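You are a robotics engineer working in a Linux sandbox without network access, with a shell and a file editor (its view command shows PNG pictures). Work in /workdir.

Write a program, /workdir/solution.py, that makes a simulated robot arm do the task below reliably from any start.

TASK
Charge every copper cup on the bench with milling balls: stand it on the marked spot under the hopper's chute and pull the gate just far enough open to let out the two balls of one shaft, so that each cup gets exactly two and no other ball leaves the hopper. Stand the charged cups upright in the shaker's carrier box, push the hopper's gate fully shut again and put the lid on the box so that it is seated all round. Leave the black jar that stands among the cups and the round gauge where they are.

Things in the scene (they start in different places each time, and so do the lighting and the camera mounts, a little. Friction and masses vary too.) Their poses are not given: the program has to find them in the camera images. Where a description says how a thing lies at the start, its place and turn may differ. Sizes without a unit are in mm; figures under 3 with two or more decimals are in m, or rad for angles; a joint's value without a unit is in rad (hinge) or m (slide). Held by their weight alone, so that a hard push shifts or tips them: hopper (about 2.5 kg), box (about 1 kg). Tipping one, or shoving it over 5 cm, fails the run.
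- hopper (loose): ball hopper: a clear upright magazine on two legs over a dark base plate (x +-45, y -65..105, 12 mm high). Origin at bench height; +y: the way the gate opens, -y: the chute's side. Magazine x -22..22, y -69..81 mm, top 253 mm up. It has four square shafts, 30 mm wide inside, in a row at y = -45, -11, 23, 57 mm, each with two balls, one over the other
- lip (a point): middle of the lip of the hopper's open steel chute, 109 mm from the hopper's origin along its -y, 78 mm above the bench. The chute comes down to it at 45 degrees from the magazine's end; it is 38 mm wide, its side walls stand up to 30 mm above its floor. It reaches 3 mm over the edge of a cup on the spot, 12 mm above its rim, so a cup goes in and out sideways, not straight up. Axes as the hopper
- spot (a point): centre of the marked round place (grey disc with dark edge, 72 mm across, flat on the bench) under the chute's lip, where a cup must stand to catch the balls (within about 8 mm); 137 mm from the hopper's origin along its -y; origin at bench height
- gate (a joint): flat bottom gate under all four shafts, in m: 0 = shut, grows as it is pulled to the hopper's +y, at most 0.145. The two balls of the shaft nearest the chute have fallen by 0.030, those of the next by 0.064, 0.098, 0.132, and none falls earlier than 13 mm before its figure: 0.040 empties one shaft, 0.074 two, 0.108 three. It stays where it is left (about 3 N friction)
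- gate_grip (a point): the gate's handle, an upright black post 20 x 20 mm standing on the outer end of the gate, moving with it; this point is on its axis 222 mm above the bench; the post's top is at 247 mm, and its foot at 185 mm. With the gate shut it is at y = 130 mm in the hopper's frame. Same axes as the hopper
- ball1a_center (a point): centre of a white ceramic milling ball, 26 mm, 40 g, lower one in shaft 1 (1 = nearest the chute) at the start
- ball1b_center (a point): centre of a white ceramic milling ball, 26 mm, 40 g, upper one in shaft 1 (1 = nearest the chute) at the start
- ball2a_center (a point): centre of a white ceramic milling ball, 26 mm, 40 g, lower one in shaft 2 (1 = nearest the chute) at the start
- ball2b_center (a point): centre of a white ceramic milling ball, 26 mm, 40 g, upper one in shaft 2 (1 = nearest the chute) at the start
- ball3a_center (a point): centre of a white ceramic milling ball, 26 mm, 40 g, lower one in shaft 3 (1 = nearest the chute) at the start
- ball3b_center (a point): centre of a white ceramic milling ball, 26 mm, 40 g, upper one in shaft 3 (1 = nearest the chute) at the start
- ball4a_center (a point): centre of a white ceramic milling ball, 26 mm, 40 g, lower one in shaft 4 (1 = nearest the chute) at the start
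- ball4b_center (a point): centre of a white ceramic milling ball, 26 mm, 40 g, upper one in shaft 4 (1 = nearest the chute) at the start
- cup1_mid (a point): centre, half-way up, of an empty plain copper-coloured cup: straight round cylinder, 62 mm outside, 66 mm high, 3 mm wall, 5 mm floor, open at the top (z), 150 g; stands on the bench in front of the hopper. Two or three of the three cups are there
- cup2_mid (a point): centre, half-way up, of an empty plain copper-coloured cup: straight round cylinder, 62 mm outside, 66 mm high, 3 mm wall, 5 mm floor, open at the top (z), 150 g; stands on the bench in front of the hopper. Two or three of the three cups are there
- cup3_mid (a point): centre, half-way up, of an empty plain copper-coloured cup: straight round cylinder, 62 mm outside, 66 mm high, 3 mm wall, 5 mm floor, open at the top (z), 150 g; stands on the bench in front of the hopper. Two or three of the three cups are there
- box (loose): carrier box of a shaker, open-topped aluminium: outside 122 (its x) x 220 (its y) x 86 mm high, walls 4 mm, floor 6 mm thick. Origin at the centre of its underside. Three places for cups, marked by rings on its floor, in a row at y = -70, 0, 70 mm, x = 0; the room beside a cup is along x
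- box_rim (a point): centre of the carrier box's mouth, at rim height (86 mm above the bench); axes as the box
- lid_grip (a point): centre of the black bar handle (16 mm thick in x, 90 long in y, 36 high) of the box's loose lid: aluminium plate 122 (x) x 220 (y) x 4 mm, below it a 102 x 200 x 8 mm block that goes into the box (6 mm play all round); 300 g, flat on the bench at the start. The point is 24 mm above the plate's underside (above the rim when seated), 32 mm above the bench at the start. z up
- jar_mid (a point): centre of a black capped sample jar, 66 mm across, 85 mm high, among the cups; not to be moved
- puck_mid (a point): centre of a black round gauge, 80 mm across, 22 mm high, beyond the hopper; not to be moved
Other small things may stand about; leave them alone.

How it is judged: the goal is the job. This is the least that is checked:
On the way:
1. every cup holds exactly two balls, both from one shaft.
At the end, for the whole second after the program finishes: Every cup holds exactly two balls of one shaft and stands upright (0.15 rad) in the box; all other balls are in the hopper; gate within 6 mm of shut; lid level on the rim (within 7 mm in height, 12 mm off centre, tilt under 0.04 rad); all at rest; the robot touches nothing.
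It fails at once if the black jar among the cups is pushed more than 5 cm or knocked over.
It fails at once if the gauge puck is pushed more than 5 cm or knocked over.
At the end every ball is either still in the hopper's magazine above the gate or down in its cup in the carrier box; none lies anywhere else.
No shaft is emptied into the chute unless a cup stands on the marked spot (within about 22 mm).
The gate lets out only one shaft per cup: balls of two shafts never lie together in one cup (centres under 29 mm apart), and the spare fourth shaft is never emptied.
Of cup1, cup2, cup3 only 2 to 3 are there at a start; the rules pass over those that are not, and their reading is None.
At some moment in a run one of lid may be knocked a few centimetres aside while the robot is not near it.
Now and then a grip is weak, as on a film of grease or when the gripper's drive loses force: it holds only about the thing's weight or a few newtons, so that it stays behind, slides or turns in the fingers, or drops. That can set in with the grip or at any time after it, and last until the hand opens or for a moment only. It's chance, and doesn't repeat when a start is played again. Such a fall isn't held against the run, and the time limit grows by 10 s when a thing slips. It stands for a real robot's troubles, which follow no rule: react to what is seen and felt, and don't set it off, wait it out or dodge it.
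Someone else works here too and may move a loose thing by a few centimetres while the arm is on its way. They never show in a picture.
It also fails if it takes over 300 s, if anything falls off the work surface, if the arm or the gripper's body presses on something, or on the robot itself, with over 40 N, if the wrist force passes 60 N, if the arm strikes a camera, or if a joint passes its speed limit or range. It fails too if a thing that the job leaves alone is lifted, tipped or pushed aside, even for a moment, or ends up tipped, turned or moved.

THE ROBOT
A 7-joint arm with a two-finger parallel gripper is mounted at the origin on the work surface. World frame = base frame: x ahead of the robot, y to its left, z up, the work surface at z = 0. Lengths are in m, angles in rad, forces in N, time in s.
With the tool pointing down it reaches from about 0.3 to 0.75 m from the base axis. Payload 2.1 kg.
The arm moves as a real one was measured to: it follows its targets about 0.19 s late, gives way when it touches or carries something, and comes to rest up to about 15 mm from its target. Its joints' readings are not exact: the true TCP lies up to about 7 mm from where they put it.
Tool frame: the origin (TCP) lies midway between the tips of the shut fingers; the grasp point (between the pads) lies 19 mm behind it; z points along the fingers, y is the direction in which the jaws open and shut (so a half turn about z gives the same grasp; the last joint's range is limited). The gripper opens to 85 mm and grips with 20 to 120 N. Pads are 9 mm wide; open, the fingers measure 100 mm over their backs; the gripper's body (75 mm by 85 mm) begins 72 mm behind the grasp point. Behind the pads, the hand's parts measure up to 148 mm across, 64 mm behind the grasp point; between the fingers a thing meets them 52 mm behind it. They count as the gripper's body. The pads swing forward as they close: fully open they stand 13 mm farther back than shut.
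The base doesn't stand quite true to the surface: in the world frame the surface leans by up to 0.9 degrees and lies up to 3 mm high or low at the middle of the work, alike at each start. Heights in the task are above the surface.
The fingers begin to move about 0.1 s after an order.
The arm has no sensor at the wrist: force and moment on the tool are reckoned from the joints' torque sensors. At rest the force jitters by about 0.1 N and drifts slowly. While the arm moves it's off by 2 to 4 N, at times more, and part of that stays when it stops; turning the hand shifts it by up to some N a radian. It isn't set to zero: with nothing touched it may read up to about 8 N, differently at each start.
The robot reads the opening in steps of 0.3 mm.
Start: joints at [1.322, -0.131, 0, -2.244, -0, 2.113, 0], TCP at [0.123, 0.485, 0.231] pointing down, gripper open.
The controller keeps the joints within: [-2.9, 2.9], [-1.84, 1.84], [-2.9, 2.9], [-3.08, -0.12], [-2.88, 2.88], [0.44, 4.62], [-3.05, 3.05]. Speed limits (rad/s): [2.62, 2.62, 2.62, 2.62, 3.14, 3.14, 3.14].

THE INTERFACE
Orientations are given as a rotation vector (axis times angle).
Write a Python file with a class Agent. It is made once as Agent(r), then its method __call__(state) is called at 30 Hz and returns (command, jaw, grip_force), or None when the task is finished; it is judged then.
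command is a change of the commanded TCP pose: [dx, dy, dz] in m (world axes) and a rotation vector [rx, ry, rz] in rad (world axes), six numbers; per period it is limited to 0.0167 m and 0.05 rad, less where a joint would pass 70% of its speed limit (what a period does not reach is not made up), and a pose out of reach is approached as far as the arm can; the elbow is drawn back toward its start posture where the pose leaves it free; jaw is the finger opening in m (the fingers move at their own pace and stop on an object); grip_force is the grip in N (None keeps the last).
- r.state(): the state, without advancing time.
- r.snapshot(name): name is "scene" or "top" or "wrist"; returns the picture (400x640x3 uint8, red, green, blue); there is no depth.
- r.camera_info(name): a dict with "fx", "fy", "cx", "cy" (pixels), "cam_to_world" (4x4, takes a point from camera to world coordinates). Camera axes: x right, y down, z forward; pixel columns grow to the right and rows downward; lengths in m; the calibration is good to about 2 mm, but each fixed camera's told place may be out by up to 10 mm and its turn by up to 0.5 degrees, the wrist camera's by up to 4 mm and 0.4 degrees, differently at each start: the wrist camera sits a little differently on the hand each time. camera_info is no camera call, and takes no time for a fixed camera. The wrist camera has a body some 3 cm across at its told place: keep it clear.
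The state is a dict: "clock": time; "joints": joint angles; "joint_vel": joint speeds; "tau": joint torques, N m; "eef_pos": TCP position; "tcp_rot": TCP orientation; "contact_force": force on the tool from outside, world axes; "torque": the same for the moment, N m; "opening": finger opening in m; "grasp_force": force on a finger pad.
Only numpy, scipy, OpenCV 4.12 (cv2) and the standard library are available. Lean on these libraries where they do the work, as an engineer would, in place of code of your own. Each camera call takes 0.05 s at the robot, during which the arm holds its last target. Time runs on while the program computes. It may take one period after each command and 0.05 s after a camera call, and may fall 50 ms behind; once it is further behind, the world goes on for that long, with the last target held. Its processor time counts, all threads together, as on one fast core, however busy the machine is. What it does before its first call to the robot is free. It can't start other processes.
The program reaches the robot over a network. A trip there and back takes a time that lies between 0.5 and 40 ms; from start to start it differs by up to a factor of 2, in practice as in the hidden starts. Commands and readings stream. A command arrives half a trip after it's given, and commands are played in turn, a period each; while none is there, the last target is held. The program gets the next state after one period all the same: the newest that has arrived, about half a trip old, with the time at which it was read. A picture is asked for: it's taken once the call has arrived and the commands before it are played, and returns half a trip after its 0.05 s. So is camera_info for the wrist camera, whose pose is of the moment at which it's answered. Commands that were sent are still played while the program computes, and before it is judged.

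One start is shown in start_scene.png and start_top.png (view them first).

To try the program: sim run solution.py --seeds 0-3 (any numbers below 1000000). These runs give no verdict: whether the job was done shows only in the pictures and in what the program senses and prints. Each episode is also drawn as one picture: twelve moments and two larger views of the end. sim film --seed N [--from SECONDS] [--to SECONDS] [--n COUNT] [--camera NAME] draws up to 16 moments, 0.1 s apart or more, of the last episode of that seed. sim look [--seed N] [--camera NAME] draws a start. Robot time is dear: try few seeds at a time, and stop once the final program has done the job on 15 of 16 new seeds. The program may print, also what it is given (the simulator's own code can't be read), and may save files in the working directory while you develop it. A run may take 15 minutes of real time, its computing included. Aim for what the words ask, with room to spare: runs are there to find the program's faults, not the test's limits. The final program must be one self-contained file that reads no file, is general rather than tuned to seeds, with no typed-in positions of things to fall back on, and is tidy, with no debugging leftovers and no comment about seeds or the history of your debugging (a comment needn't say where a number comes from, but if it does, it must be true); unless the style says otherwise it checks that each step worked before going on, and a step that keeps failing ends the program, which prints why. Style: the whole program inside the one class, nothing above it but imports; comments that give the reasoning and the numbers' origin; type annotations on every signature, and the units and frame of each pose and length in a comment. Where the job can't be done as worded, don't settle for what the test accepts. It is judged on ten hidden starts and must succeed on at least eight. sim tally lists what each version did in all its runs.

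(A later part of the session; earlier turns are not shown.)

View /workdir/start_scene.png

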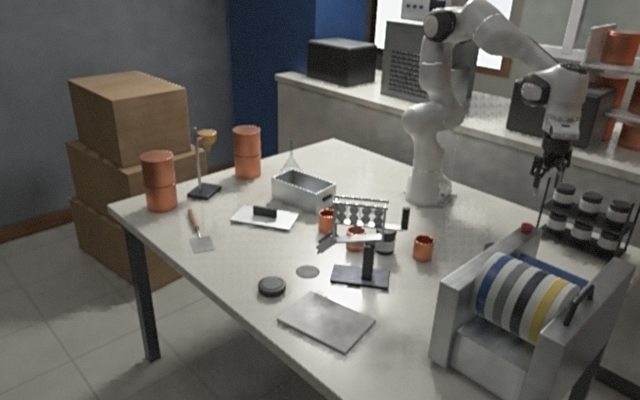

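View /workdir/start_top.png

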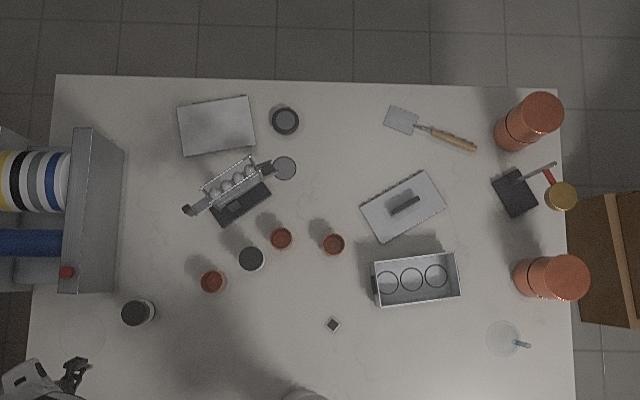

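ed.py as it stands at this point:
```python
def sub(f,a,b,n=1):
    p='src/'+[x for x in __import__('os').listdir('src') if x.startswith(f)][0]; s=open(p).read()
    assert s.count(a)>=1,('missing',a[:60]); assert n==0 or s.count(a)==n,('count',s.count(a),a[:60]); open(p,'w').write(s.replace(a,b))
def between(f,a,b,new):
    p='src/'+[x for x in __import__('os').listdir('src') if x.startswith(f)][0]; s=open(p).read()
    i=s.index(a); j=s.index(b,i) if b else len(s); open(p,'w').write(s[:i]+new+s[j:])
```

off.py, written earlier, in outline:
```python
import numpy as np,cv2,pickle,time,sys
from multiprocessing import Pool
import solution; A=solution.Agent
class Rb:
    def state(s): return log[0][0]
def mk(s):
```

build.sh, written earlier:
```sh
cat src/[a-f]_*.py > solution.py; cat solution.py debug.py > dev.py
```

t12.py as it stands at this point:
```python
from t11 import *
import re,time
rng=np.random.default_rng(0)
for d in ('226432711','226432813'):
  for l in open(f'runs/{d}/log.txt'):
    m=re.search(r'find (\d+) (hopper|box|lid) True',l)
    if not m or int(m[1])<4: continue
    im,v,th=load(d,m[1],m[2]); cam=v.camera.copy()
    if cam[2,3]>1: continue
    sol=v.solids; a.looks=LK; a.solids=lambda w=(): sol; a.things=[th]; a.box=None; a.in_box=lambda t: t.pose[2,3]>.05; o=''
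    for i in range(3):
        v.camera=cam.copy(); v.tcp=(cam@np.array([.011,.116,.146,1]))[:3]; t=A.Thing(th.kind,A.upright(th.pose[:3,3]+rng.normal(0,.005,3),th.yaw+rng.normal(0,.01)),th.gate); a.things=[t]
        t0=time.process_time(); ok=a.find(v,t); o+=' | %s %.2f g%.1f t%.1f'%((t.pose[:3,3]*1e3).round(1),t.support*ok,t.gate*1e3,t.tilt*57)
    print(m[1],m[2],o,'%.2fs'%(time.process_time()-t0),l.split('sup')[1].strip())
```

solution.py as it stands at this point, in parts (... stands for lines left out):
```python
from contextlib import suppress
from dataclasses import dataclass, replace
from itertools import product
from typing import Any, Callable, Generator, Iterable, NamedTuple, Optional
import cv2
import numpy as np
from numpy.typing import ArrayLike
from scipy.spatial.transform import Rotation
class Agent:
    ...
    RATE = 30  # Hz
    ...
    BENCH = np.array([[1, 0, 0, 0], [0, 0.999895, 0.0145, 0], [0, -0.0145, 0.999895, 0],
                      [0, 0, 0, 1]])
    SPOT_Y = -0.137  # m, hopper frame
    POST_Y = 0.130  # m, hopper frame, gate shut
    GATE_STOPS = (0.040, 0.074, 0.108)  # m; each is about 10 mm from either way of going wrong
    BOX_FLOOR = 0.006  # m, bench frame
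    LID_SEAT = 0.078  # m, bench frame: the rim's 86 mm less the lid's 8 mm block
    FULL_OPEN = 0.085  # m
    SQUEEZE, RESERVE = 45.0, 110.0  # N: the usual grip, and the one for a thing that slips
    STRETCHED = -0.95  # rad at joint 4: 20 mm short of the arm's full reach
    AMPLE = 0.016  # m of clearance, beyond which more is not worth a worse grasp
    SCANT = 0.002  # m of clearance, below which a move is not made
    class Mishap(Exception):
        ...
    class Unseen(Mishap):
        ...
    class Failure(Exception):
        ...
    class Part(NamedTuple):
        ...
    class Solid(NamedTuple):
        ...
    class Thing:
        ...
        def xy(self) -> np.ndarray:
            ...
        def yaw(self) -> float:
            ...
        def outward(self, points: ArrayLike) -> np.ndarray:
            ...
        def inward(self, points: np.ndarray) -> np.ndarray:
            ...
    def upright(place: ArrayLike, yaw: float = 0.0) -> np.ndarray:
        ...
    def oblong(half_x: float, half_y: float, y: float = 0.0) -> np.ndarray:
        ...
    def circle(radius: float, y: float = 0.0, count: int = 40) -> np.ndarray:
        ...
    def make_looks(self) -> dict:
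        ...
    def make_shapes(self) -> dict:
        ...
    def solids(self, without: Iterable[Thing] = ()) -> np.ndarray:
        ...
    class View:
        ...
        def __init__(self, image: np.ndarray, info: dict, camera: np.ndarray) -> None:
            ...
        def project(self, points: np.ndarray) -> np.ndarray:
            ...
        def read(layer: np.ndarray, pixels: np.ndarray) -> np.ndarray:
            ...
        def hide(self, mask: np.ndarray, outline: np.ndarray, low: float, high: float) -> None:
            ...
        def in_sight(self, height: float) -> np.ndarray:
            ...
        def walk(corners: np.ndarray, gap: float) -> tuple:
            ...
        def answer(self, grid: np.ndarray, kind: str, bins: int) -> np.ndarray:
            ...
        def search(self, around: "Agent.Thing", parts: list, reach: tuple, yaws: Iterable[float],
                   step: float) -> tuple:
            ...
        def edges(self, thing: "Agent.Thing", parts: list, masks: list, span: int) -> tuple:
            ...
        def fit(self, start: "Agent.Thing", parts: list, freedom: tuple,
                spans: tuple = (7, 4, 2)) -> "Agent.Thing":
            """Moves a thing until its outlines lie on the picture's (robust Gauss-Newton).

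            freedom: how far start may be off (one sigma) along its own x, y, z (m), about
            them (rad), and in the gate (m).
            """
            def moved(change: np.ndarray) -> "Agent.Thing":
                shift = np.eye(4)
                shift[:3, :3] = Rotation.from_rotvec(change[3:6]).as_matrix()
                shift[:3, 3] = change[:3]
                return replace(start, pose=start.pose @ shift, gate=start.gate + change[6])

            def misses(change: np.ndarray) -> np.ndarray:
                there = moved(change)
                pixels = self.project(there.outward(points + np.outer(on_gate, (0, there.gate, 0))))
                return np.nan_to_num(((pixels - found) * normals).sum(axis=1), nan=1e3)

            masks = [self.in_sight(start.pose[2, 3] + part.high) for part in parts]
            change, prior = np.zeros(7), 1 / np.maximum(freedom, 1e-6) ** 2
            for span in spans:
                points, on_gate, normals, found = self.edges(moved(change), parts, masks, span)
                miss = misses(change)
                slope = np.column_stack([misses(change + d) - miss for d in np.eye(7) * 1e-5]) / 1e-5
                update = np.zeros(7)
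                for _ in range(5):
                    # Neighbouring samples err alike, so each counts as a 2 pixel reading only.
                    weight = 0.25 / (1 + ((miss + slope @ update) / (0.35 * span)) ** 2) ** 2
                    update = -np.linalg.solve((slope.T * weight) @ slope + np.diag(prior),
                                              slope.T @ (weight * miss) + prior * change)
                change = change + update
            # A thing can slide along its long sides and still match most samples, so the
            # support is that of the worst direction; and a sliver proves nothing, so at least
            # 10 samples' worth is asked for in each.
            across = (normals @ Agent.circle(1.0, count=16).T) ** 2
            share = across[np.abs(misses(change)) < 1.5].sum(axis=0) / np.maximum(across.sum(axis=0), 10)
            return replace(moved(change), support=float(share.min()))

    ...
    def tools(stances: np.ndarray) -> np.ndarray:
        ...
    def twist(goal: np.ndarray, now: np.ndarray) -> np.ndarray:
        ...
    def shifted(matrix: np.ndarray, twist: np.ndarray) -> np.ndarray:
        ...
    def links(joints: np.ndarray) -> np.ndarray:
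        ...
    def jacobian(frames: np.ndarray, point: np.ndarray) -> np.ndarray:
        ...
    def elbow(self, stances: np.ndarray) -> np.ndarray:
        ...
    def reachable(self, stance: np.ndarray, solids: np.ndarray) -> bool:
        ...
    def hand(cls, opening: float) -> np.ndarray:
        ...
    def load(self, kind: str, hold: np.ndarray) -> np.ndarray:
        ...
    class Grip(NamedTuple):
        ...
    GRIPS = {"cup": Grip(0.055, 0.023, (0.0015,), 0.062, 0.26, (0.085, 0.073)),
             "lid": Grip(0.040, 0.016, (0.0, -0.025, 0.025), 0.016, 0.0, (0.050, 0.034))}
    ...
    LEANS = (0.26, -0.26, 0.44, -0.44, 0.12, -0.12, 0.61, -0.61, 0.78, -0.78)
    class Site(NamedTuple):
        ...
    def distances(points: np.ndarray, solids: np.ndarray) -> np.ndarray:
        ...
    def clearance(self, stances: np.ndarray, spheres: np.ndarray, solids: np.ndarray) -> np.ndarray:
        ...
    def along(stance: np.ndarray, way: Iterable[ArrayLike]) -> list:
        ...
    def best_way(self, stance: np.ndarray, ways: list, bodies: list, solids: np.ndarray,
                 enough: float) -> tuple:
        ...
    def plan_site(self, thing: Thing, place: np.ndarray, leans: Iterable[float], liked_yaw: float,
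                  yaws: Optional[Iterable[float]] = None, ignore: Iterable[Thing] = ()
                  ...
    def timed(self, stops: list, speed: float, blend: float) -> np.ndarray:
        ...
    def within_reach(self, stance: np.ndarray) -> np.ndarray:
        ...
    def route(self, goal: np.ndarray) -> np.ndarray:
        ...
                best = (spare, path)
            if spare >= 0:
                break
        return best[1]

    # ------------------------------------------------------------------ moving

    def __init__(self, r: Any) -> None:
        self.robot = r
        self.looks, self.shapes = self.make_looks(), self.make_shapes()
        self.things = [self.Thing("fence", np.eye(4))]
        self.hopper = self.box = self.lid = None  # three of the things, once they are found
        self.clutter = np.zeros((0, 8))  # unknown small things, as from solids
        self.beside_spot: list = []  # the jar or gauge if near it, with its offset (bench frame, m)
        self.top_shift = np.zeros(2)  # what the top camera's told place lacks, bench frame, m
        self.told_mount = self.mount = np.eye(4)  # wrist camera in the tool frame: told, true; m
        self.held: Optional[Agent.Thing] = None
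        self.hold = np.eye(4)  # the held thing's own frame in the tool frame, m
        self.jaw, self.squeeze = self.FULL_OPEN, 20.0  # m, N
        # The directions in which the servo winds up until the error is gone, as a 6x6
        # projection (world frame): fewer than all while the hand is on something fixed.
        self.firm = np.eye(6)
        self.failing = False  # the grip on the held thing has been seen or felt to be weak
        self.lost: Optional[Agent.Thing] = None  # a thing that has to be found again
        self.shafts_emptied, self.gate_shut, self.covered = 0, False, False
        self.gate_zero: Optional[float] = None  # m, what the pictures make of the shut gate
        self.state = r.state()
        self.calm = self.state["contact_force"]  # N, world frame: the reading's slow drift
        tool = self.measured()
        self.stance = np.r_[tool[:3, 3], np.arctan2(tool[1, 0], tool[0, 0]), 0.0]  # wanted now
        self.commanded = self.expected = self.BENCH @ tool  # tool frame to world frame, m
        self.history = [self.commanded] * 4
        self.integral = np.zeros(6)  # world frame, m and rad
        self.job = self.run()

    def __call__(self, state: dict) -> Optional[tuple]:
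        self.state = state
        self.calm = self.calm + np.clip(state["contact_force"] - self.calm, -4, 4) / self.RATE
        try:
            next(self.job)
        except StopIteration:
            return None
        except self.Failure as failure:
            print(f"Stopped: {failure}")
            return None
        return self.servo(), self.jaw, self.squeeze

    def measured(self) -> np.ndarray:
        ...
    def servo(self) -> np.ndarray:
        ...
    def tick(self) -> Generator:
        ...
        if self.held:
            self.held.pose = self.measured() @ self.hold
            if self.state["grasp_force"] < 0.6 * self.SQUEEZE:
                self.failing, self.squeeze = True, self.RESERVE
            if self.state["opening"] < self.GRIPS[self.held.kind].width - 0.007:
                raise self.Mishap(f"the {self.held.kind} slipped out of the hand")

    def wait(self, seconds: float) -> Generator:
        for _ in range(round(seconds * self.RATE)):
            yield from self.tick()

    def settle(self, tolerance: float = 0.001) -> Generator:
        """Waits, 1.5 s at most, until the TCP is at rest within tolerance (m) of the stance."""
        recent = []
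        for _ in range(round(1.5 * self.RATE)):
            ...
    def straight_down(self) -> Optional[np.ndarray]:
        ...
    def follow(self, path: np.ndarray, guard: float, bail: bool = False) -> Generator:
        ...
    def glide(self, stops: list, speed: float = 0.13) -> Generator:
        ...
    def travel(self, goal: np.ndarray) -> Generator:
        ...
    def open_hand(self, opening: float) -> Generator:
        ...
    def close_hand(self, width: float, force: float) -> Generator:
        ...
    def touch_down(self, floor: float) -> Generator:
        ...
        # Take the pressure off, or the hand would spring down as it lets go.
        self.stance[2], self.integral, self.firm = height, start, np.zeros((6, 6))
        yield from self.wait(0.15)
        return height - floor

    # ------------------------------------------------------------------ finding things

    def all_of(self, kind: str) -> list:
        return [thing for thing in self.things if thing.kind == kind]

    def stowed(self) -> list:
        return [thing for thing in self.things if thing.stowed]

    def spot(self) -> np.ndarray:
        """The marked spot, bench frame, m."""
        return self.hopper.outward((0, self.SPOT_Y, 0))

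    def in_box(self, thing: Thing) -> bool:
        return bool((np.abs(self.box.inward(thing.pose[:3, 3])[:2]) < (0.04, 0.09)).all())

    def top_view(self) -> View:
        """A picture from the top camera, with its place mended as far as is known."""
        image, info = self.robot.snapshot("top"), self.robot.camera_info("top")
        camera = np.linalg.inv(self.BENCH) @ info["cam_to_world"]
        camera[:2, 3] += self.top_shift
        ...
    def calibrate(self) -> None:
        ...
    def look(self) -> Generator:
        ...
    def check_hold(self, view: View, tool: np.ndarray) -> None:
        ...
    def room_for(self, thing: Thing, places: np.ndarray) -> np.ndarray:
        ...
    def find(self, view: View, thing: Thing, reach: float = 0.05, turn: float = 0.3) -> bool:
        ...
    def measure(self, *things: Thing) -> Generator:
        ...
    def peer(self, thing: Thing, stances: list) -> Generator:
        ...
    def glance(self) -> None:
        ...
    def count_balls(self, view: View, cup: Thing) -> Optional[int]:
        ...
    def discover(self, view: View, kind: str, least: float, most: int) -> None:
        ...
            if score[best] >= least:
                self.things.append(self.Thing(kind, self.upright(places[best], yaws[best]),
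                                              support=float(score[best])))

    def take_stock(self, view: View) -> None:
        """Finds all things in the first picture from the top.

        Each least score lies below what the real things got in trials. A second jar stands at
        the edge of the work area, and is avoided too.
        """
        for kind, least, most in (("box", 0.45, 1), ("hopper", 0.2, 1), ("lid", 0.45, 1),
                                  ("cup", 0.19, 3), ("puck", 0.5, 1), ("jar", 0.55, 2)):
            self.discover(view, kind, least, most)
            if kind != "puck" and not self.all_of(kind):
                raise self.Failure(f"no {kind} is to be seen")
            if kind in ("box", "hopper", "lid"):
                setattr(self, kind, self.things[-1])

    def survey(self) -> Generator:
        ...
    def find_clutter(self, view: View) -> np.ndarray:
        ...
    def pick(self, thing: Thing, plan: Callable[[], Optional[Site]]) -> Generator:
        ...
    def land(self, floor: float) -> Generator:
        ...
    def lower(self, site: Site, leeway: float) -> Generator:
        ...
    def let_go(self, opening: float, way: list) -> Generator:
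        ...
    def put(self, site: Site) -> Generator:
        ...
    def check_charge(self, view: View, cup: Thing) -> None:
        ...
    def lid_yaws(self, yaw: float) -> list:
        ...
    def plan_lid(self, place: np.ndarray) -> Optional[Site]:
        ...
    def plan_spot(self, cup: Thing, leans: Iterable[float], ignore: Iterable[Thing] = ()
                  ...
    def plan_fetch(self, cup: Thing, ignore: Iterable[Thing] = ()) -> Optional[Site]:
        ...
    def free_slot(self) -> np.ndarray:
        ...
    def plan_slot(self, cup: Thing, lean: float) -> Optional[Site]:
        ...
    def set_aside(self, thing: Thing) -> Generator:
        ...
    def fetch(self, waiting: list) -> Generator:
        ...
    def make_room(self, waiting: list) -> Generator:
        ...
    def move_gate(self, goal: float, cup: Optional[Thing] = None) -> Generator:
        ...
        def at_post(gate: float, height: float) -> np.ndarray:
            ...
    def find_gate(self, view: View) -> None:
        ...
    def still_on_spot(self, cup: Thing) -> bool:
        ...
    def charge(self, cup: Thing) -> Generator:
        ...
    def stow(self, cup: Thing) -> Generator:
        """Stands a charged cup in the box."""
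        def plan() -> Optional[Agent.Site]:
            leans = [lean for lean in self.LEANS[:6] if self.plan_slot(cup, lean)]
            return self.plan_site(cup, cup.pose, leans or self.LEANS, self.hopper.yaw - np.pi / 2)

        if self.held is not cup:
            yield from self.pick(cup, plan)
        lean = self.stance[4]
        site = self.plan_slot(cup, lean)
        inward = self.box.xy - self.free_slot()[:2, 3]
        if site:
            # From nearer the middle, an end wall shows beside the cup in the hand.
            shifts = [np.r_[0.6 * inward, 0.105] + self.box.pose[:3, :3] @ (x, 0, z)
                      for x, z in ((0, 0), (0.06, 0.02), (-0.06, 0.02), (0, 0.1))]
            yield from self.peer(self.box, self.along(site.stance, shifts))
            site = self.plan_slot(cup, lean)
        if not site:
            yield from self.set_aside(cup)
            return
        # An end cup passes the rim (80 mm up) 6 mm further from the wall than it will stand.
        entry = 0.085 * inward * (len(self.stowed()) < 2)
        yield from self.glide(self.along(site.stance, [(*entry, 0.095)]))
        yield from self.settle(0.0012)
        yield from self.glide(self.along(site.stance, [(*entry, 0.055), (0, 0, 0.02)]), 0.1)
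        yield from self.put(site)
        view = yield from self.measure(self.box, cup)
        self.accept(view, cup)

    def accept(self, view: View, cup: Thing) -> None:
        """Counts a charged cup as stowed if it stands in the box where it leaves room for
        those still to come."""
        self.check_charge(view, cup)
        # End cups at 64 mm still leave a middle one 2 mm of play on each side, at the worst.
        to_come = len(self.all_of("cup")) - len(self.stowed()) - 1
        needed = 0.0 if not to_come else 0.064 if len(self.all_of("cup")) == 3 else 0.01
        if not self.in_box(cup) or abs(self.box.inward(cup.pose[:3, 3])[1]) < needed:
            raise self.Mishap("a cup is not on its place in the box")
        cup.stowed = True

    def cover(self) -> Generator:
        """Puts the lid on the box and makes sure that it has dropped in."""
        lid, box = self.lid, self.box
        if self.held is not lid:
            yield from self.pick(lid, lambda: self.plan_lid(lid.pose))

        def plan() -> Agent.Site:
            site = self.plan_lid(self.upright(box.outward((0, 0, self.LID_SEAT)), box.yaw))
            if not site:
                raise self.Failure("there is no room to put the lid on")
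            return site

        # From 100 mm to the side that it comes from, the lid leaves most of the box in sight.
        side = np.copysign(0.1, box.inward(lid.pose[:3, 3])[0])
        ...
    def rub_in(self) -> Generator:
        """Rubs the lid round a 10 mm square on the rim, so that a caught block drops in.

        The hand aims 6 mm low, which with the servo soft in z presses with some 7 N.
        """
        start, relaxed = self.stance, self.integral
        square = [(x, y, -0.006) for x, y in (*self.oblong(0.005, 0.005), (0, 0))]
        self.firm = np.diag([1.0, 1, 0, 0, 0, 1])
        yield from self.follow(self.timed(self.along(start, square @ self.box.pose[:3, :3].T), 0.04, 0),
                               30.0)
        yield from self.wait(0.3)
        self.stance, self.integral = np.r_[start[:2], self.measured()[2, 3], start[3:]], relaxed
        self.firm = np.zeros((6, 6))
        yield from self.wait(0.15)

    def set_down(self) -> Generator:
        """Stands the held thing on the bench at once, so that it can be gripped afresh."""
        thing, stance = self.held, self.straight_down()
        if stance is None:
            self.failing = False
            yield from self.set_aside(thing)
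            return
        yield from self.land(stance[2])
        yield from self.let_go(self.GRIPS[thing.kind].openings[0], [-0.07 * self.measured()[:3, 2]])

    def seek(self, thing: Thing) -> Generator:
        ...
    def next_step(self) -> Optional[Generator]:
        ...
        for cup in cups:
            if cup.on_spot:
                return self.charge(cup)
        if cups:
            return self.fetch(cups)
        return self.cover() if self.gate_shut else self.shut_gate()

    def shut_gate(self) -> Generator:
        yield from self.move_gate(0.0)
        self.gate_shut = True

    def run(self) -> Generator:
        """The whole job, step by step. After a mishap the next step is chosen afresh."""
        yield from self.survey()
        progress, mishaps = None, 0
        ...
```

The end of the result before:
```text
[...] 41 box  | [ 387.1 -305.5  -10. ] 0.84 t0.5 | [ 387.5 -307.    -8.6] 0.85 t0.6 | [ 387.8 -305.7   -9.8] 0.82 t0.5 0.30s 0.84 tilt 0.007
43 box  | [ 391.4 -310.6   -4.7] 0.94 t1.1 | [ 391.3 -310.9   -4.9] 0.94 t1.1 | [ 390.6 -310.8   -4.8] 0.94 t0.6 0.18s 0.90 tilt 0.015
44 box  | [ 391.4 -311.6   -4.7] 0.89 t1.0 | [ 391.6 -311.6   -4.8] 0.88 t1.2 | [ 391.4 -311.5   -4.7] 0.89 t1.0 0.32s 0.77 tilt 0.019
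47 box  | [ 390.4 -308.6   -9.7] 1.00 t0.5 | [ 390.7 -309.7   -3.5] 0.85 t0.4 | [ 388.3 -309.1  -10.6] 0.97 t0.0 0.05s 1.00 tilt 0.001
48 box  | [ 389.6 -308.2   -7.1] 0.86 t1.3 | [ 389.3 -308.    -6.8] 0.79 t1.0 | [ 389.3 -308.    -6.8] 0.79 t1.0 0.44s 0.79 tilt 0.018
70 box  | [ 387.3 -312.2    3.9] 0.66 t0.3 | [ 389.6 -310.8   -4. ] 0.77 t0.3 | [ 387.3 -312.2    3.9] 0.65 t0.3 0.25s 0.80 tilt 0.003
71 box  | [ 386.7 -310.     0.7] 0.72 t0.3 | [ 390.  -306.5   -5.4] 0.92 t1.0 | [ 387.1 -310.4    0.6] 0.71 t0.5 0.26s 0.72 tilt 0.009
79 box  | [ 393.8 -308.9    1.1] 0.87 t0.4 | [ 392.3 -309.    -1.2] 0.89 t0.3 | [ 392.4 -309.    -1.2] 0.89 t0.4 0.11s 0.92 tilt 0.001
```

```bash
cd /workdir && cat > p9.py <<'E'
from ed import *
sub('d','''    def __init__(self, r: Any) -> None:
''','''    def __init__(self, r: Any) -> None:
        """r: the robot's interface."""
''')
sub('d','''    def __call__(self, state: dict) -> Optional[tuple]:
''','''    def __call__(self, state: dict) -> Optional[tuple]:
        """Runs the job on by one period; returns (command, jaw, grip force), None at the end."""
''')
sub('d','''    def wait(self, seconds: float) -> Generator:
''','''    def wait(self, seconds: float) -> Generator:
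        """Holds the present stance."""
''')
sub('e','''    def all_of(self, kind: str) -> list:
''','''    def all_of(self, kind: str) -> list:
        """The known things of a kind."""
''')
sub('e','''    def stowed(self) -> list:
''','''    def stowed(self) -> list:
        """The cups that stand charged in the box."""
''')
sub('e','''    def in_box(self, thing: Thing) -> bool:
''','''    def in_box(self, thing: Thing) -> bool:
        """Whether a thing's origin is over the box's floor, some 17 mm or more from its walls."""
''')
sub('f','''    def shut_gate(self) -> Generator:
''','''    def shut_gate(self) -> Generator:
        """Pushes the gate back to its stop."""
''')
sub('f','''        def plan() -> Optional[Agent.Site]:
''','''        def plan() -> Optional[Agent.Site]:
            """A grasp with a lean that also fits into the box, if there is one."""
''')
sub('f','''        def plan() -> Agent.Site:
''','''        def plan() -> Agent.Site:
            """The Site for the lid on the box as last seen."""
''')
sub('b','''            def moved(change: np.ndarray) -> "Agent.Thing":
''','''            def moved(change: np.ndarray) -> "Agent.Thing":
                """The thing after a change, given like freedom."""
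''')
sub('b','''            def misses(change: np.ndarray) -> np.ndarray:
''','''            def misses(change: np.ndarray) -> np.ndarray:
                """How far each sample is from the edge found for it, pixels."""
''')
sub('f','''        # End cups at 64 mm still leave a middle one 2 mm of play on each side, at the worst.
        to_come = len(self.all_of("cup")) - len(self.stowed()) - 1
        needed = 0.0 if not to_come else 0.064 if len(self.all_of("cup")) == 3 else 0.01
''','''        # m from the box's middle. Of three cups, end ones at 64 mm still leave the last 2 mm
        # of play on each side; of two, the first need only be clearly in one half.
        cups = len(self.all_of("cup"))
        needed = 0.0 if len(self.stowed()) == cups - 1 else 0.064 if cups == 3 else 0.01
''')
E
python3 p9.py; sh build.sh; python3 - <<'E'
import ast
t=ast.parse(open('/workdir/solution.py').read())
print([type(n).__name__ for n in t.body])
for n in ast.walk(t):
    if isinstance(n,ast.FunctionDef):
        if n.returns is None or any(a.annotation is None for a in n.args.args if a.arg not in('self','cls')) or not ast.get_docstring(n): print('check',n.name)
s=open('/workdir/solution.py').read()
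import re
for n in ast.walk(t):
    if isinstance(n,ast.FunctionDef) and len(re.findall(r'\b'+n.name+r'\b',s))<2: print('unused',n.name)
print(len(s.splitlines()), max(map(len,s.splitlines())))
E
sim run dev.py --seeds 100-103 2>&1 | tail -50
```

```text
['ImportFrom', 'ImportFrom', 'ImportFrom', 'ImportFrom', 'Import', 'Import', 'ImportFrom', 'ImportFrom', 'ClassDef']
unused __call__
1695 111
seed 100: ran (121.9 s, 8.33 s of it while the program computed)
  peaks (forces smoothed over 0.04 s; joint_speed as a share of its limit): {'wrist_N': 11.29, 'joint_speed': 0.47}; upsets: ['lid knocked at 20.6 s']
  printed:
    DIR /workdir/runs/229356595
    Done: 2 cups charged and boxed, gate shut, lid seated.
seed 101: ran (118.75 s, 8.07 s of it while the program computed)
  peaks (forces smoothed over 0.04 s; joint_speed as a share of its limit): {'wrist_N': 10.57, 'joint_speed': 0.39}; upsets: ['lid knocked at 34.5 s']
  printed:
    DIR /workdir/runs/229356537
    Done: 2 cups charged and boxed, gate shut, lid seated.
seed 102: stopped at 0.00 s: the program stopped with an error, or used up its computing time (0.0 s)
  peaks (forces smoothed over 0.04 s; joint_speed as a share of its limit): {'wrist_N': 0.0, 'joint_speed': 0.0}
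  printed:
    Traceback (most recent call last):
      File "/workdir/dev.py", line 1748, in _init
        def _init(s,r): _cur[:]=[s]; _i(s,r)
                                     ~~^^^^^
      File "/workdir/dev.py", line 1702, in __init__
        s.log=[]; s.views=[]; s.dir='/workdir/runs/%d'%(time.time()*1000%1e9); os.makedirs(s.dir); print('DIR',s.dir); s.k=0
                                                                               ~~~~~~~~~~~^^^^^^^
    FileExistsError: [Errno 17] File exists: '/workdir/runs/229356537'
seed 103: ran (125.45 s, 10.13 s of it while the program computed)
  peaks (forces smoothed over 0.04 s; joint_speed as a share of its limit): {'wrist_N': 12.69, 'joint_speed': 0.35}; upsets: ['cup2 was moved 18 mm at 9.7 s', 'lid knocked at 37.7 s']
  printed:
    DIR /workdir/runs/229356593
    Done: 2 cups charged and boxed, gate shut, lid seated.
seed 100 drawn, picture: /workdir/pics/film_29_100.png
seed 101 drawn, picture: /workdir/pics/film_29_101.png
seed 103 drawn, picture: /workdir/pics/film_29_103.png
4 run
```

```bash
cd /workdir && sed -i "s|s.dir='/workdir/runs/%d'%(time.time()\*1000%1e9)|s.dir='/workdir/runs/%d%02d'%(time.time()*1000%1e9,int.from_bytes(os.urandom(1),'big')%100)|" debug.py; sh build.sh
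cat > mg.py <<'E'
import sys,re,numpy as np
for d in sys.argv[1:]:
    L=open(f'runs/{d}/log.txt').read(); n=np.fromfile(f'runs/{d}/num.bin').reshape(-1,31)
    print(d,'touch',re.findall(r'touch (\S+)',L),'\n  gate',re.findall(r'  gate (\S+)',L),'balls',re.findall(r'balls (\w+)\n',L),'\n  lid',re.findall(r'lid True (.*)\n.*STEP None',L))
    for m in re.finditer(r'box True \[(.*?)\] d.*yaw (\S+).*sup (\S+).*\n.*cup True \[(.*?)\]',L):
        b=np.array(m[1].split(),float); c=np.array(m[4].split(),float); y=np.radians(float(m[2])); e=(c-b)[:2]
        if np.hypot(*e)<90: print('  in box',np.round([e@(np.cos(y),np.sin(y)),e@(-np.sin(y),np.cos(y))],1),m[3],end='')
    h=n[:,-1]>0; e=np.flatnonzero(np.diff(np.r_[0,h,0])).reshape(-1,2)
    print('\n  carry top z/dur',[(round(n[a:b,3].max()*1e3),round(n[b-1,0]-n[a,0],1)) for a,b in e])
E
python3 mg.py 229356595 229356537 229356593 228675732 228675729 228676975; python3 - <<'E'
import cv2,numpy as np
cv2.imwrite('/workdir/m.png',np.vstack([cv2.imread(f'/workdir/pics/film_29_{s}.png')[675:] for s in (100,101,103)]))
E
```

View /workdir/m.png

```text
229356595 touch ['-3.0', '-2.4', '-2.6', '-1.9', '-0.9'] 
  gate ['0.3', '41.5', '41.9', '74.0', '74.0', '-0.4'] balls ['0', '2', '2', '0', '2', '2'] 
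  lid ['[ 333.5 -424.2   72.7] d [-2.8 -0.2  0.7] yaw -6.8 g 0.0 sup 0.82 tilt 0.006']
  in box [ -2.  -74.3] 0.91  in box [-1.2 69.8] 0.84
  carry top z/dur [(74, np.float64(6.3)), (144, np.float64(12.2)), (77, np.float64(7.1)), (140, np.float64(9.7)), (164, np.float64(10.8))]
229356537 touch ['-2.4', '-2.0', '-1.4', '-1.6', '-3.6'] 
  gate ['0.7', '41.1', '40.0', '73.9', '71.7', '2.0'] balls ['0', '2', '2', '0', '2', '2'] 
  lid ['[ 460.6 -216.3   71.3] d [-2.5 -1.6 -2.5] yaw 0.5 g 0.0 sup 0.90 tilt 0.009']
  in box [ -0.4 -73.5] 0.94  in box [-0.7 69. ] 0.78
  carry top z/dur [(80, np.float64(7.5)), (145, np.float64(9.2)), (81, np.float64(7.4)), (141, np.float64(9.0)), (167, np.float64(11.2))]
229356593 touch ['-3.7', '-3.5', '-1.7', '-1.5', '-2.4'] 
  gate ['0.1', '42.4', '41.4', '74.0', '71.9', '-2.4'] balls ['0', '2', '2', '0', '2', '2'] 
  lid ['[ 366.8 -395.1   69.2] d [-4.2 -0.1 -2.7] yaw -3.5 g 0.0 sup 0.85 tilt 0.013']
  in box [ -1.6 -74.3] 0.82  in box [-0.6 70.3] 0.92
  carry top z/dur [(75, np.float64(6.7)), (143, np.float64(12.5)), (85, np.float64(6.4)), (141, np.float64(9.3)), (160, np.float64(11.8))]
228675732 touch ['-2.8', '-2.2', '-1.7', '-1.5', '-0.3', '-3.3', '-1.2', '-0.2'] 
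  gate ['1.2', '43.0', '43.1', '75.0', '75.3', '110.0', '109.3', '0.1'] balls ['0', '2', '2', '0', '0', '2', '2', 'None', '0', '2', '2'] 
  lid ['[ 528.1 -342.    72.1] d [-3.7 -1.8 -2.1] yaw -8.8 g 0.0 sup 0.89 tilt 0.008']
  in box [ -0.8 -72.7] 0.96  in box [-1.6 71.3] 0.87  in box [-3.3  0.5] 0.87
  carry top z/dur [(77, np.float64(6.5)), (142, np.float64(10.2)), (30, np.float64(0.1)), (87, np.float64(6.6)), (139, np.float64(10.2)), (330, np.float64(9.1)), (74, np.float64(7.1)), (141, np.float64(9.7)), (167, np.float64(11.4))]
228675729 touch ['-4.1', '-2.7', '2.0', '-2.1', '-1.6', '-1.8'] 
  gate ['0.3', '42.9', '42.8', '75.0', '73.3', '-0.2'] balls ['0', '2', '2', '0', '2', '2'] 
  lid ['[ 502.9 -333.    70.4] d [-3.1 -1.3 -2.9] yaw -177.0 g 0.0 sup 0.86 tilt 0.016']
  in box [ -1.5 -70.9] 0.95  in box [-2.3 70.3] 0.86
  carry top z/dur [(125, np.float64(8.3)), (210, np.float64(11.4)), (142, np.float64(9.3)), (150, np.float64(9.2)), (139, np.float64(8.8)), (166, np.float64(11.6))]
228676975 touch ['-7.3', '-1.2', '-1.6', '-1.1', '-4.2', '-2.2', '-1.4', '0.4'] 
  gate ['1.0', '44.0', '43.1', '75.0', '72.2', '72.4', '109.4', '109.2', '-4.0'] balls ['None', 'None', '2', '2', '2', 'None', '2', '2', 'None', '2', '2'] 
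  lid ['[ 502.2 -300.3   71.8] d [-1.3 -1.7 -2.1] yaw 1.8 g 0.0 sup 0.80 tilt 0.010']
  in box [ -1.4 -71.6] 0.94  in box [-2. 69.] 0.87  in box [-3.6 -1.8] 0.98
  carry top z/dur [(21, np.float64(0.1)), (150, np.float64(8.9)), (71, np.float64(1.7)), (81, np.float64(6.4)), (33, np.float64(0.2)), (136, np.float64(9.5)), (125, np.float64(8.7)), (175, np.float64(10.6)), (85, np.float64(8.5)), (139, np.float64(9.7)), (173, np.float64(9.6))]
```

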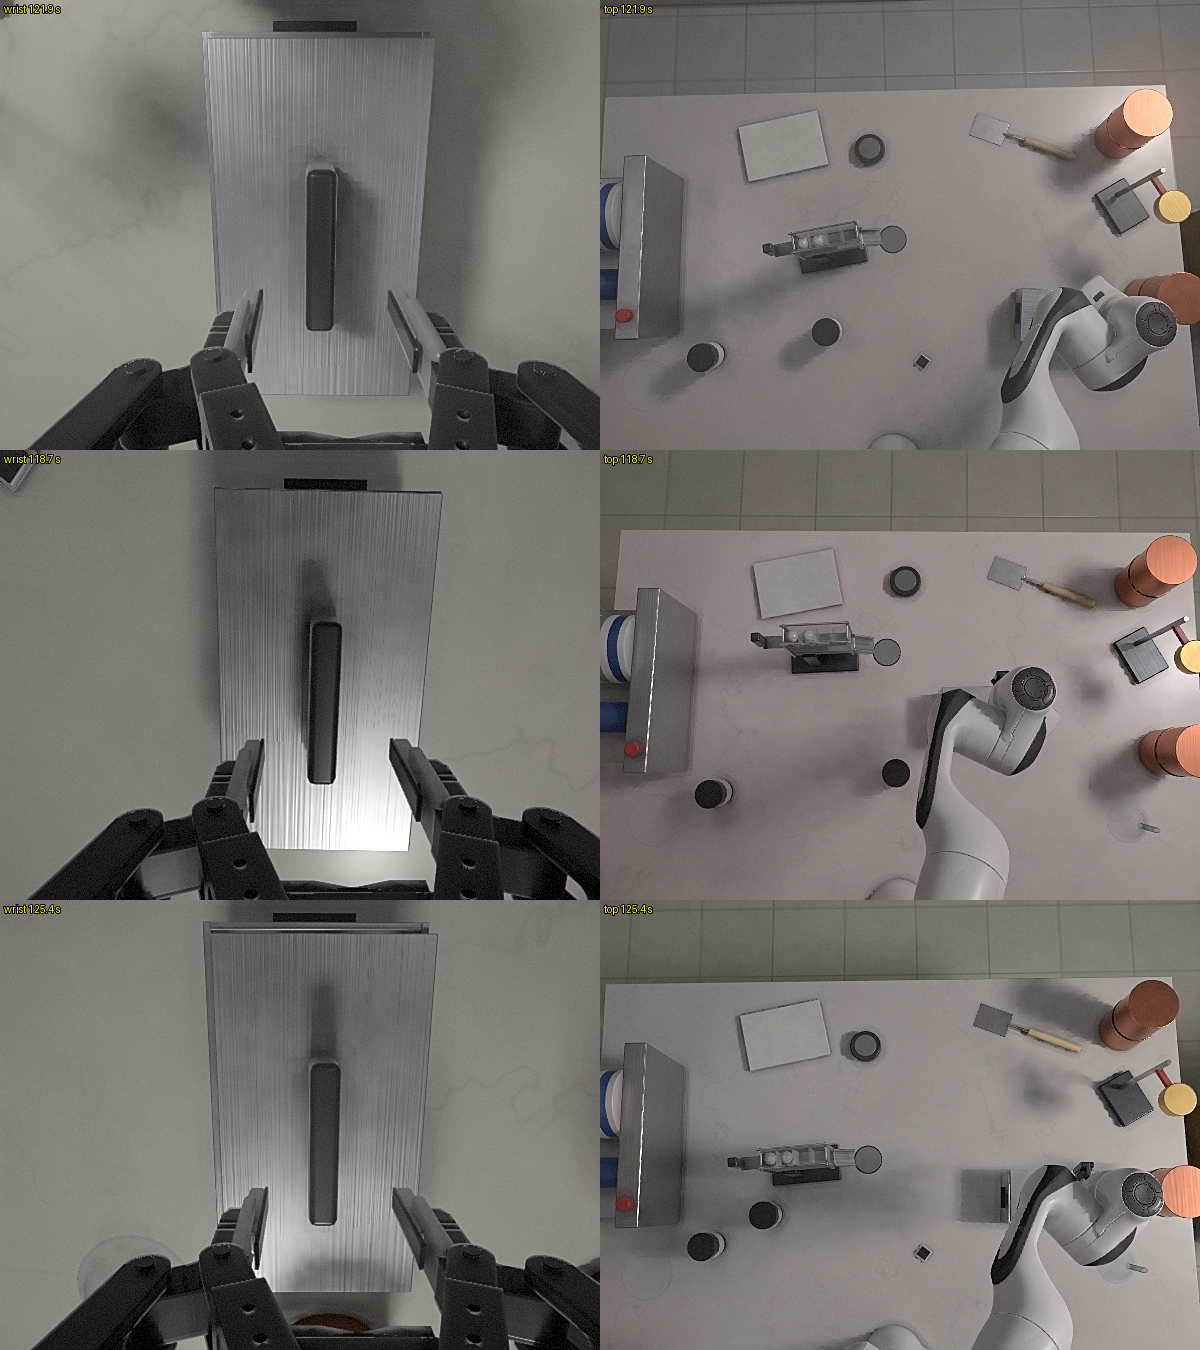

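```bash
cd /workdir && cat > t17.py <<'E'
from off import *
ims=[]
for s in (25,0,69,97):
    a=mk(s); cl=a.find_clutter(a.overview); im=cv2.imread(f'L/top{s}.png'); im=(255*(im/255)**.7).astype('u1'); im=cv2.resize(im,None,fx=2,fy=2,interpolation=cv2.INTER_CUBIC)
    for p in a.overview.project(np.c_[cl[:,:2],0*cl[:,0]]): cv2.circle(im,tuple((2*p).astype(int).tolist()),2,(0,0,255),-1)
    for x in (.3,.8): cv2.polylines(im,[(2*a.overview.project(np.array([(x,-.45,0),(x,.45,0)]))).astype(np.int32)],False,(0,255,0))
    for y in (-.45,.45): cv2.polylines(im,[(2*a.overview.project(np.array([(.3,y,0),(.8,y,0)]))).astype(np.int32)],False,(0,255,0))
    ims.append(im[150:750,200:1150]); print(len(cl))
cv2.imwrite('m.png',np.vstack([np.hstack(ims[:2]),np.hstack(ims[2:])]))
E
python3 t17.py; python3 -c "
import pickle,cv2
cv2.imwrite('/workdir/m2.png',cv2.resize(pickle.load(open('/workdir/runs/228676975/17.pkl','rb'))[0][...,::-1],None,fx=2,fy=2,interpolation=cv2.INTER_CUBIC))"
```

View /workdir/m.png

View /workdir/m2.png

```text
345
375
303
409
```

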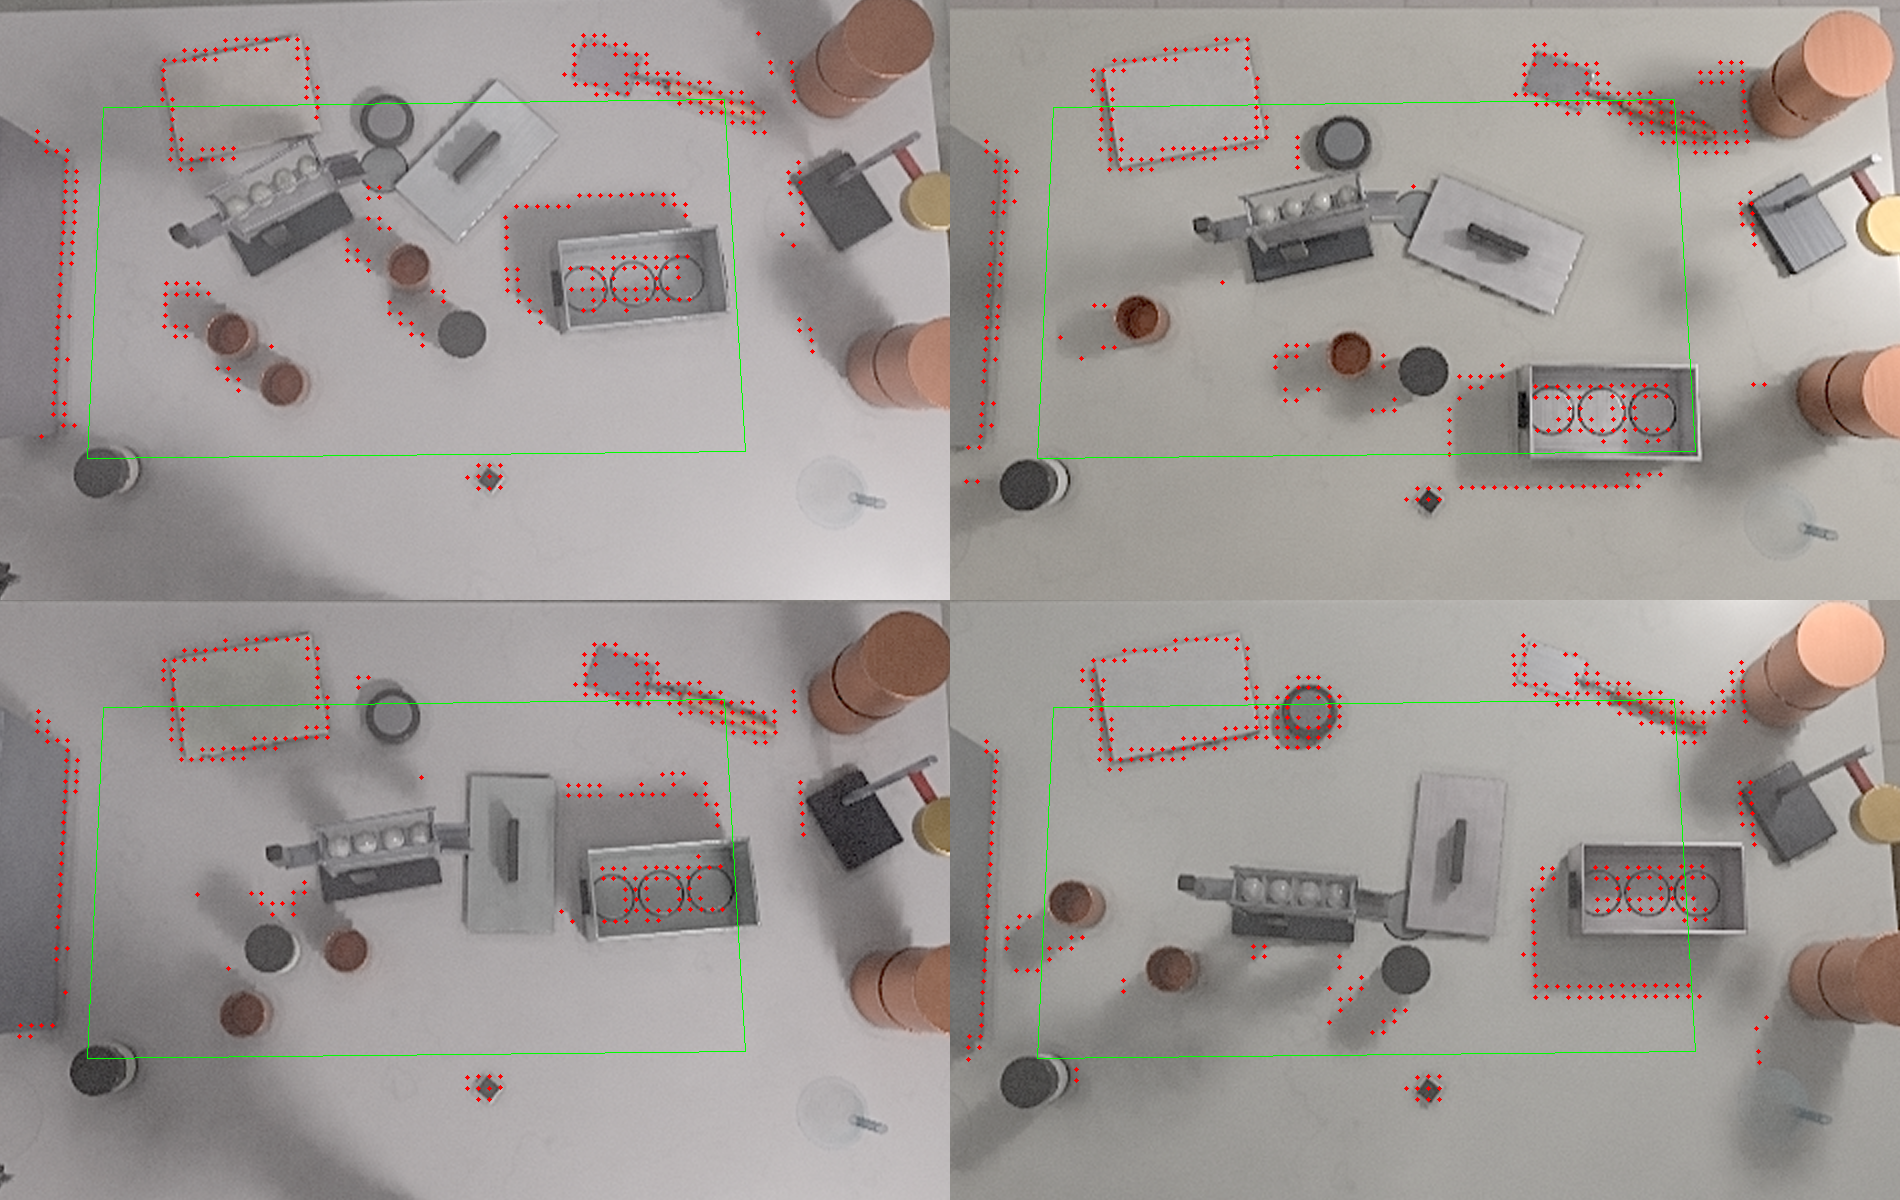

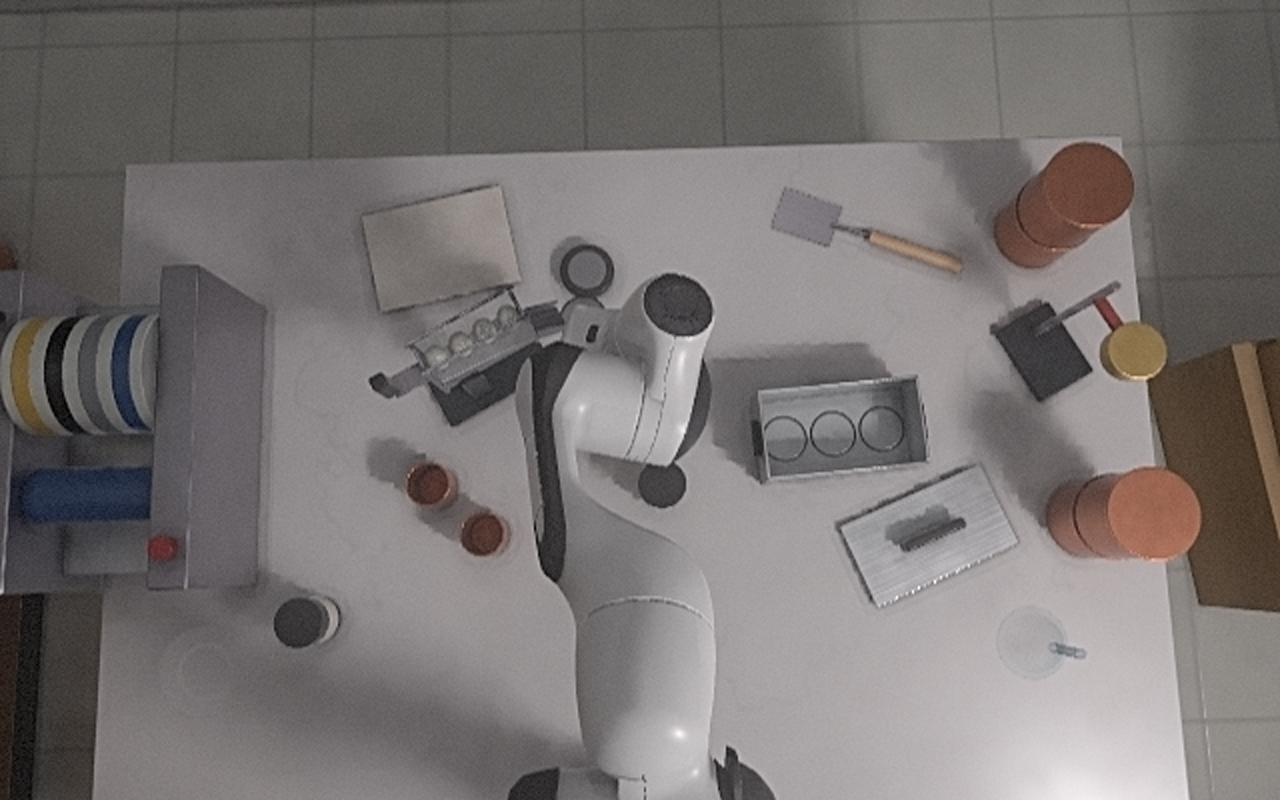

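```bash
cd /workdir && cat > t18.py <<'E'
from off import *
def job(s):
    a=mk(s); v=a.overview; o='%d '%s; sc={}
    v.solids=np.zeros((0,8))
    for k in ('puck','jar'): sc[k],_,pl=v.search(a.Thing(k,a.upright((.55,0,0))),a.looks[k],(.33,.5),[0.],.003)
    pk=a.all_of('puck'); J=a.all_of('jar'); bad=not(len(pk)==1 and pk[0].xy[0]>.68 and len(J)==2)
    for t in pk+J:
        m=np.linalg.norm(pl[...,:2]-t.xy,axis=-1)<.03
        o+=' | %s %s p%.2f j%.2f'%(t.kind,t.xy.round(2),sc['puck'][m].max(),sc['jar'][m].max())
    return ('BAD ' if bad else '')+o
if __name__=='__main__':
    for o in Pool(4).imap(job,range(int(sys.argv[1]),int(sys.argv[2]))): print(o)
E
OMP_NUM_THREADS=1 python3 t18.py 0 100 > o18.txt; grep BAD o18.txt; head -30 o18.txt
```

```text
BAD 6  | puck [0.27 0.45] p0.84 j0.94 | jar [ 0.4  -0.06] p0.63 j0.94
BAD 41  | puck [0.28 0.45] p0.89 j0.90 | jar [0.4  0.08] p0.64 j0.98
BAD 59  | puck [0.28 0.47] p0.93 j0.90 | jar [0.42 0.17] p0.73 j0.99
BAD 74  | puck [0.26 0.46] p0.90 j0.94 | jar [0.4  0.01] p0.64 j0.97
BAD 85  | puck [0.26 0.44] p0.79 j0.92 | jar [0.32 0.24] p0.62 j0.98
BAD 95  | puck [0.29 0.47] p0.91 j0.86 | jar [0.42 0.32] p0.82 j0.96
BAD 97  | puck [0.27 0.46] p0.80 j0.82 | jar [ 0.41 -0.05] p0.55 j0.97
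0  | puck [0.74 0.03] p0.91 j0.31 | jar [ 0.41 -0.08] p0.66 j0.98 | jar [0.27 0.44] p0.89 j0.91
1  | puck [0.78 0.06] p0.98 j0.34 | jar [ 0.38 -0.11] p0.61 j0.98 | jar [0.26 0.41] p0.76 j0.97
2  | puck [0.84 0.02] p0.95 j0.30 | jar [0.44 0.12] p0.52 j0.96 | jar [0.28 0.44] p0.81 j0.94
3  | puck [0.83 0.02] p0.96 j0.23 | jar [0.4  0.14] p0.53 j0.98 | jar [0.3 0.4] p0.78 j0.96
4  | puck [0.79 0.02] p0.97 j0.40 | jar [ 0.38 -0.05] p0.57 j0.97 | jar [0.28 0.4 ] p0.77 j0.94
5  | puck [0.81 0.02] p0.95 j0.27 | jar [ 0.39 -0.04] p0.63 j0.98 | jar [0.27 0.42] p0.75 j0.82
BAD 6  | puck [0.27 0.45] p0.84 j0.94 | jar [ 0.4  -0.06] p0.63 j0.94
7  | puck [0.74 0.02] p0.95 j0.30 | jar [ 0.42 -0.14] p0.58 j0.97 | jar [0.28 0.41] p0.81 j0.90
8  | puck [0.75 0.03] p0.94 j0.26 | jar [0.42 0.2 ] p0.68 j0.98 | jar [0.29 0.44] p0.84 j0.95
9  | puck [0.76 0.04] p0.88 j0.34 | jar [0.4  0.02] p0.57 j0.95 | jar [0.26 0.41] p0.77 j0.93
10  | puck [0.8  0.02] p0.87 j0.24 | jar [0.31 0.44] p0.73 j0.90 | jar [ 0.39 -0.04] p0.43 j0.83
11  | puck [ 0.74 -0.02] p0.95 j0.35 | jar [0.41 0.02] p0.55 j0.98 | jar [0.27 0.39] p0.76 j0.92
12  | puck [0.79 0.07] p0.93 j0.25 | jar [0.55 0.42] p0.83 j0.91 | jar [0.28 0.43] p0.78 j0.85
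13  | puck [0.76 0.03] p0.87 j0.28 | jar [0.42 0.29] p0.64 j0.98 | jar [0.28 0.41] p0.75 j0.91
14  | puck [0.8 0. ] p0.91 j0.26 | jar [0.6  0.28] p0.81 j0.99 | jar [0.3  0.44] p0.83 j0.90
15  | puck [0.77 0.04] p0.93 j0.30 | jar [ 0.55 -0.02] p0.52 j0.95 | jar [0.3 0.4] p0.68 j0.91
16  | puck [0.74 0.02] p0.98 j0.40 | jar [0.28 0.14] p0.69 j0.98 | jar [0.26 0.39] p0.74 j0.88
17  | puck [ 0.82 -0.02] p0.80 j0.21 | jar [ 0.39 -0.16] p0.56 j0.91 | jar [0.29 0.41] p0.78 j0.85
18  | puck [0.82 0.03] p0.93 j0.20 | jar [0.41 0.02] p0.59 j0.99 | jar [0.31 0.4 ] p0.77 j0.93
19  | puck [ 0.76 -0.01] p0.89 j0.37 | jar [0.27 0.43] p0.78 j0.87 | jar [0.37 0.13] p0.53 j0.87
20  | puck [0.84 0.03] p0.93 j0.34 | jar [0.31 0.2 ] p0.67 j0.98 | jar [0.29 0.44] p0.85 j0.91
21  | puck [0.8  0.04] p0.84 j0.26 | jar [0.35 0.29] p0.64 j0.95 | jar [0.25 0.44] p0.80 j0.87
22  | puck [0.82 0.06] p0.80 j0.27 | jar [0.34 0.19] p0.63 j0.98 | jar [0.27 0.41] p0.79 j0.89
23  | puck [0.84 0.04] p0.95 j0.29 | jar [0.43 0.02] p0.58 j0.98 | jar [0.3  0.42] p0.75 j0.92
24  | puck [0.84 0.  ] p0.93 j0.25 | jar [0.28 0.41] p0.87 j0.96 | jar [ 0.43 -0.14] p0.51 j0.87
25  | puck [0.77 0.04] p0.89 j0.21 | jar [ 0.46 -0.06] p0.50 j0.91 | jar [0.29 0.4 ] p0.61 j0.82
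26  | puck [ 0.76 -0.  ] p0.96 j0.27 | jar [0.36 0.23] p0.60 j0.98 | jar [0.29 0.41] p0.79 j0.92
27  | puck [0.85 0.04] p0.94 j0.20 | jar [ 0.44 -0.12] p0.56 j0.97 | jar [0.31 0.41] p0.73 j0.92
28  | puck [0.78 0.02] p0.93 j0.29 | jar [0.38 0.23] p0.58 j0.98 | jar [0.27 0.4 ] p0.73 j0.91
29  | puck [0.79 0.03] p0.95 j0.24 | jar [0.41 0.27] p0.71 j0.98 | jar [0.26 0.4 ] p0.77 j0.91
```

```bash
cd /workdir && cat > p10.py <<'E'
from ed import *
sub('e','("puck", 0.5, 1), ("jar", 0.55, 2)):','("jar", 0.55, 2), ("puck", 0.5, 1)):')
sub('e','''        Each least score lies below what the real things got in trials. A second jar stands at
        the edge of the work area, and is avoided too.
''','''        Each least score lies below what the real things got in trials. A second jar stands at
        the edge of the work area, and is avoided too. A jar's cap can pass for the gauge, but
        not the gauge for a jar, so the jars come first.
''')
between('f','''        start, relaxed = self.stance, self.integral''','''    def set_down''','''        start = self.stance
        square = [(x, y, -0.006) for x, y in (*self.oblong(0.005, 0.005), (0, 0))]
        self.firm = np.diag([1.0, 1, 0, 0, 0, 1])
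        yield from self.follow(self.timed(self.along(start, square @ self.box.pose[:3, :3].T), 0.04, 0),
                               30.0)
        # Friction leaves the lid behind the hand's aim, so it is centred with the pressure off.
        self.stance = np.r_[start[:2], self.measured()[2, 3] + 0.001, start[3:]]
        yield from self.settle(0.0012)

''')
E
python3 p10.py; sh build.sh; sim look --seed 200 --camera top; ls L | head -3; history | tail -1; ls *.sh
```

```text
picture: /workdir/pics/look_131.png
top0.png
top1.png
top10.png
build.sh
```

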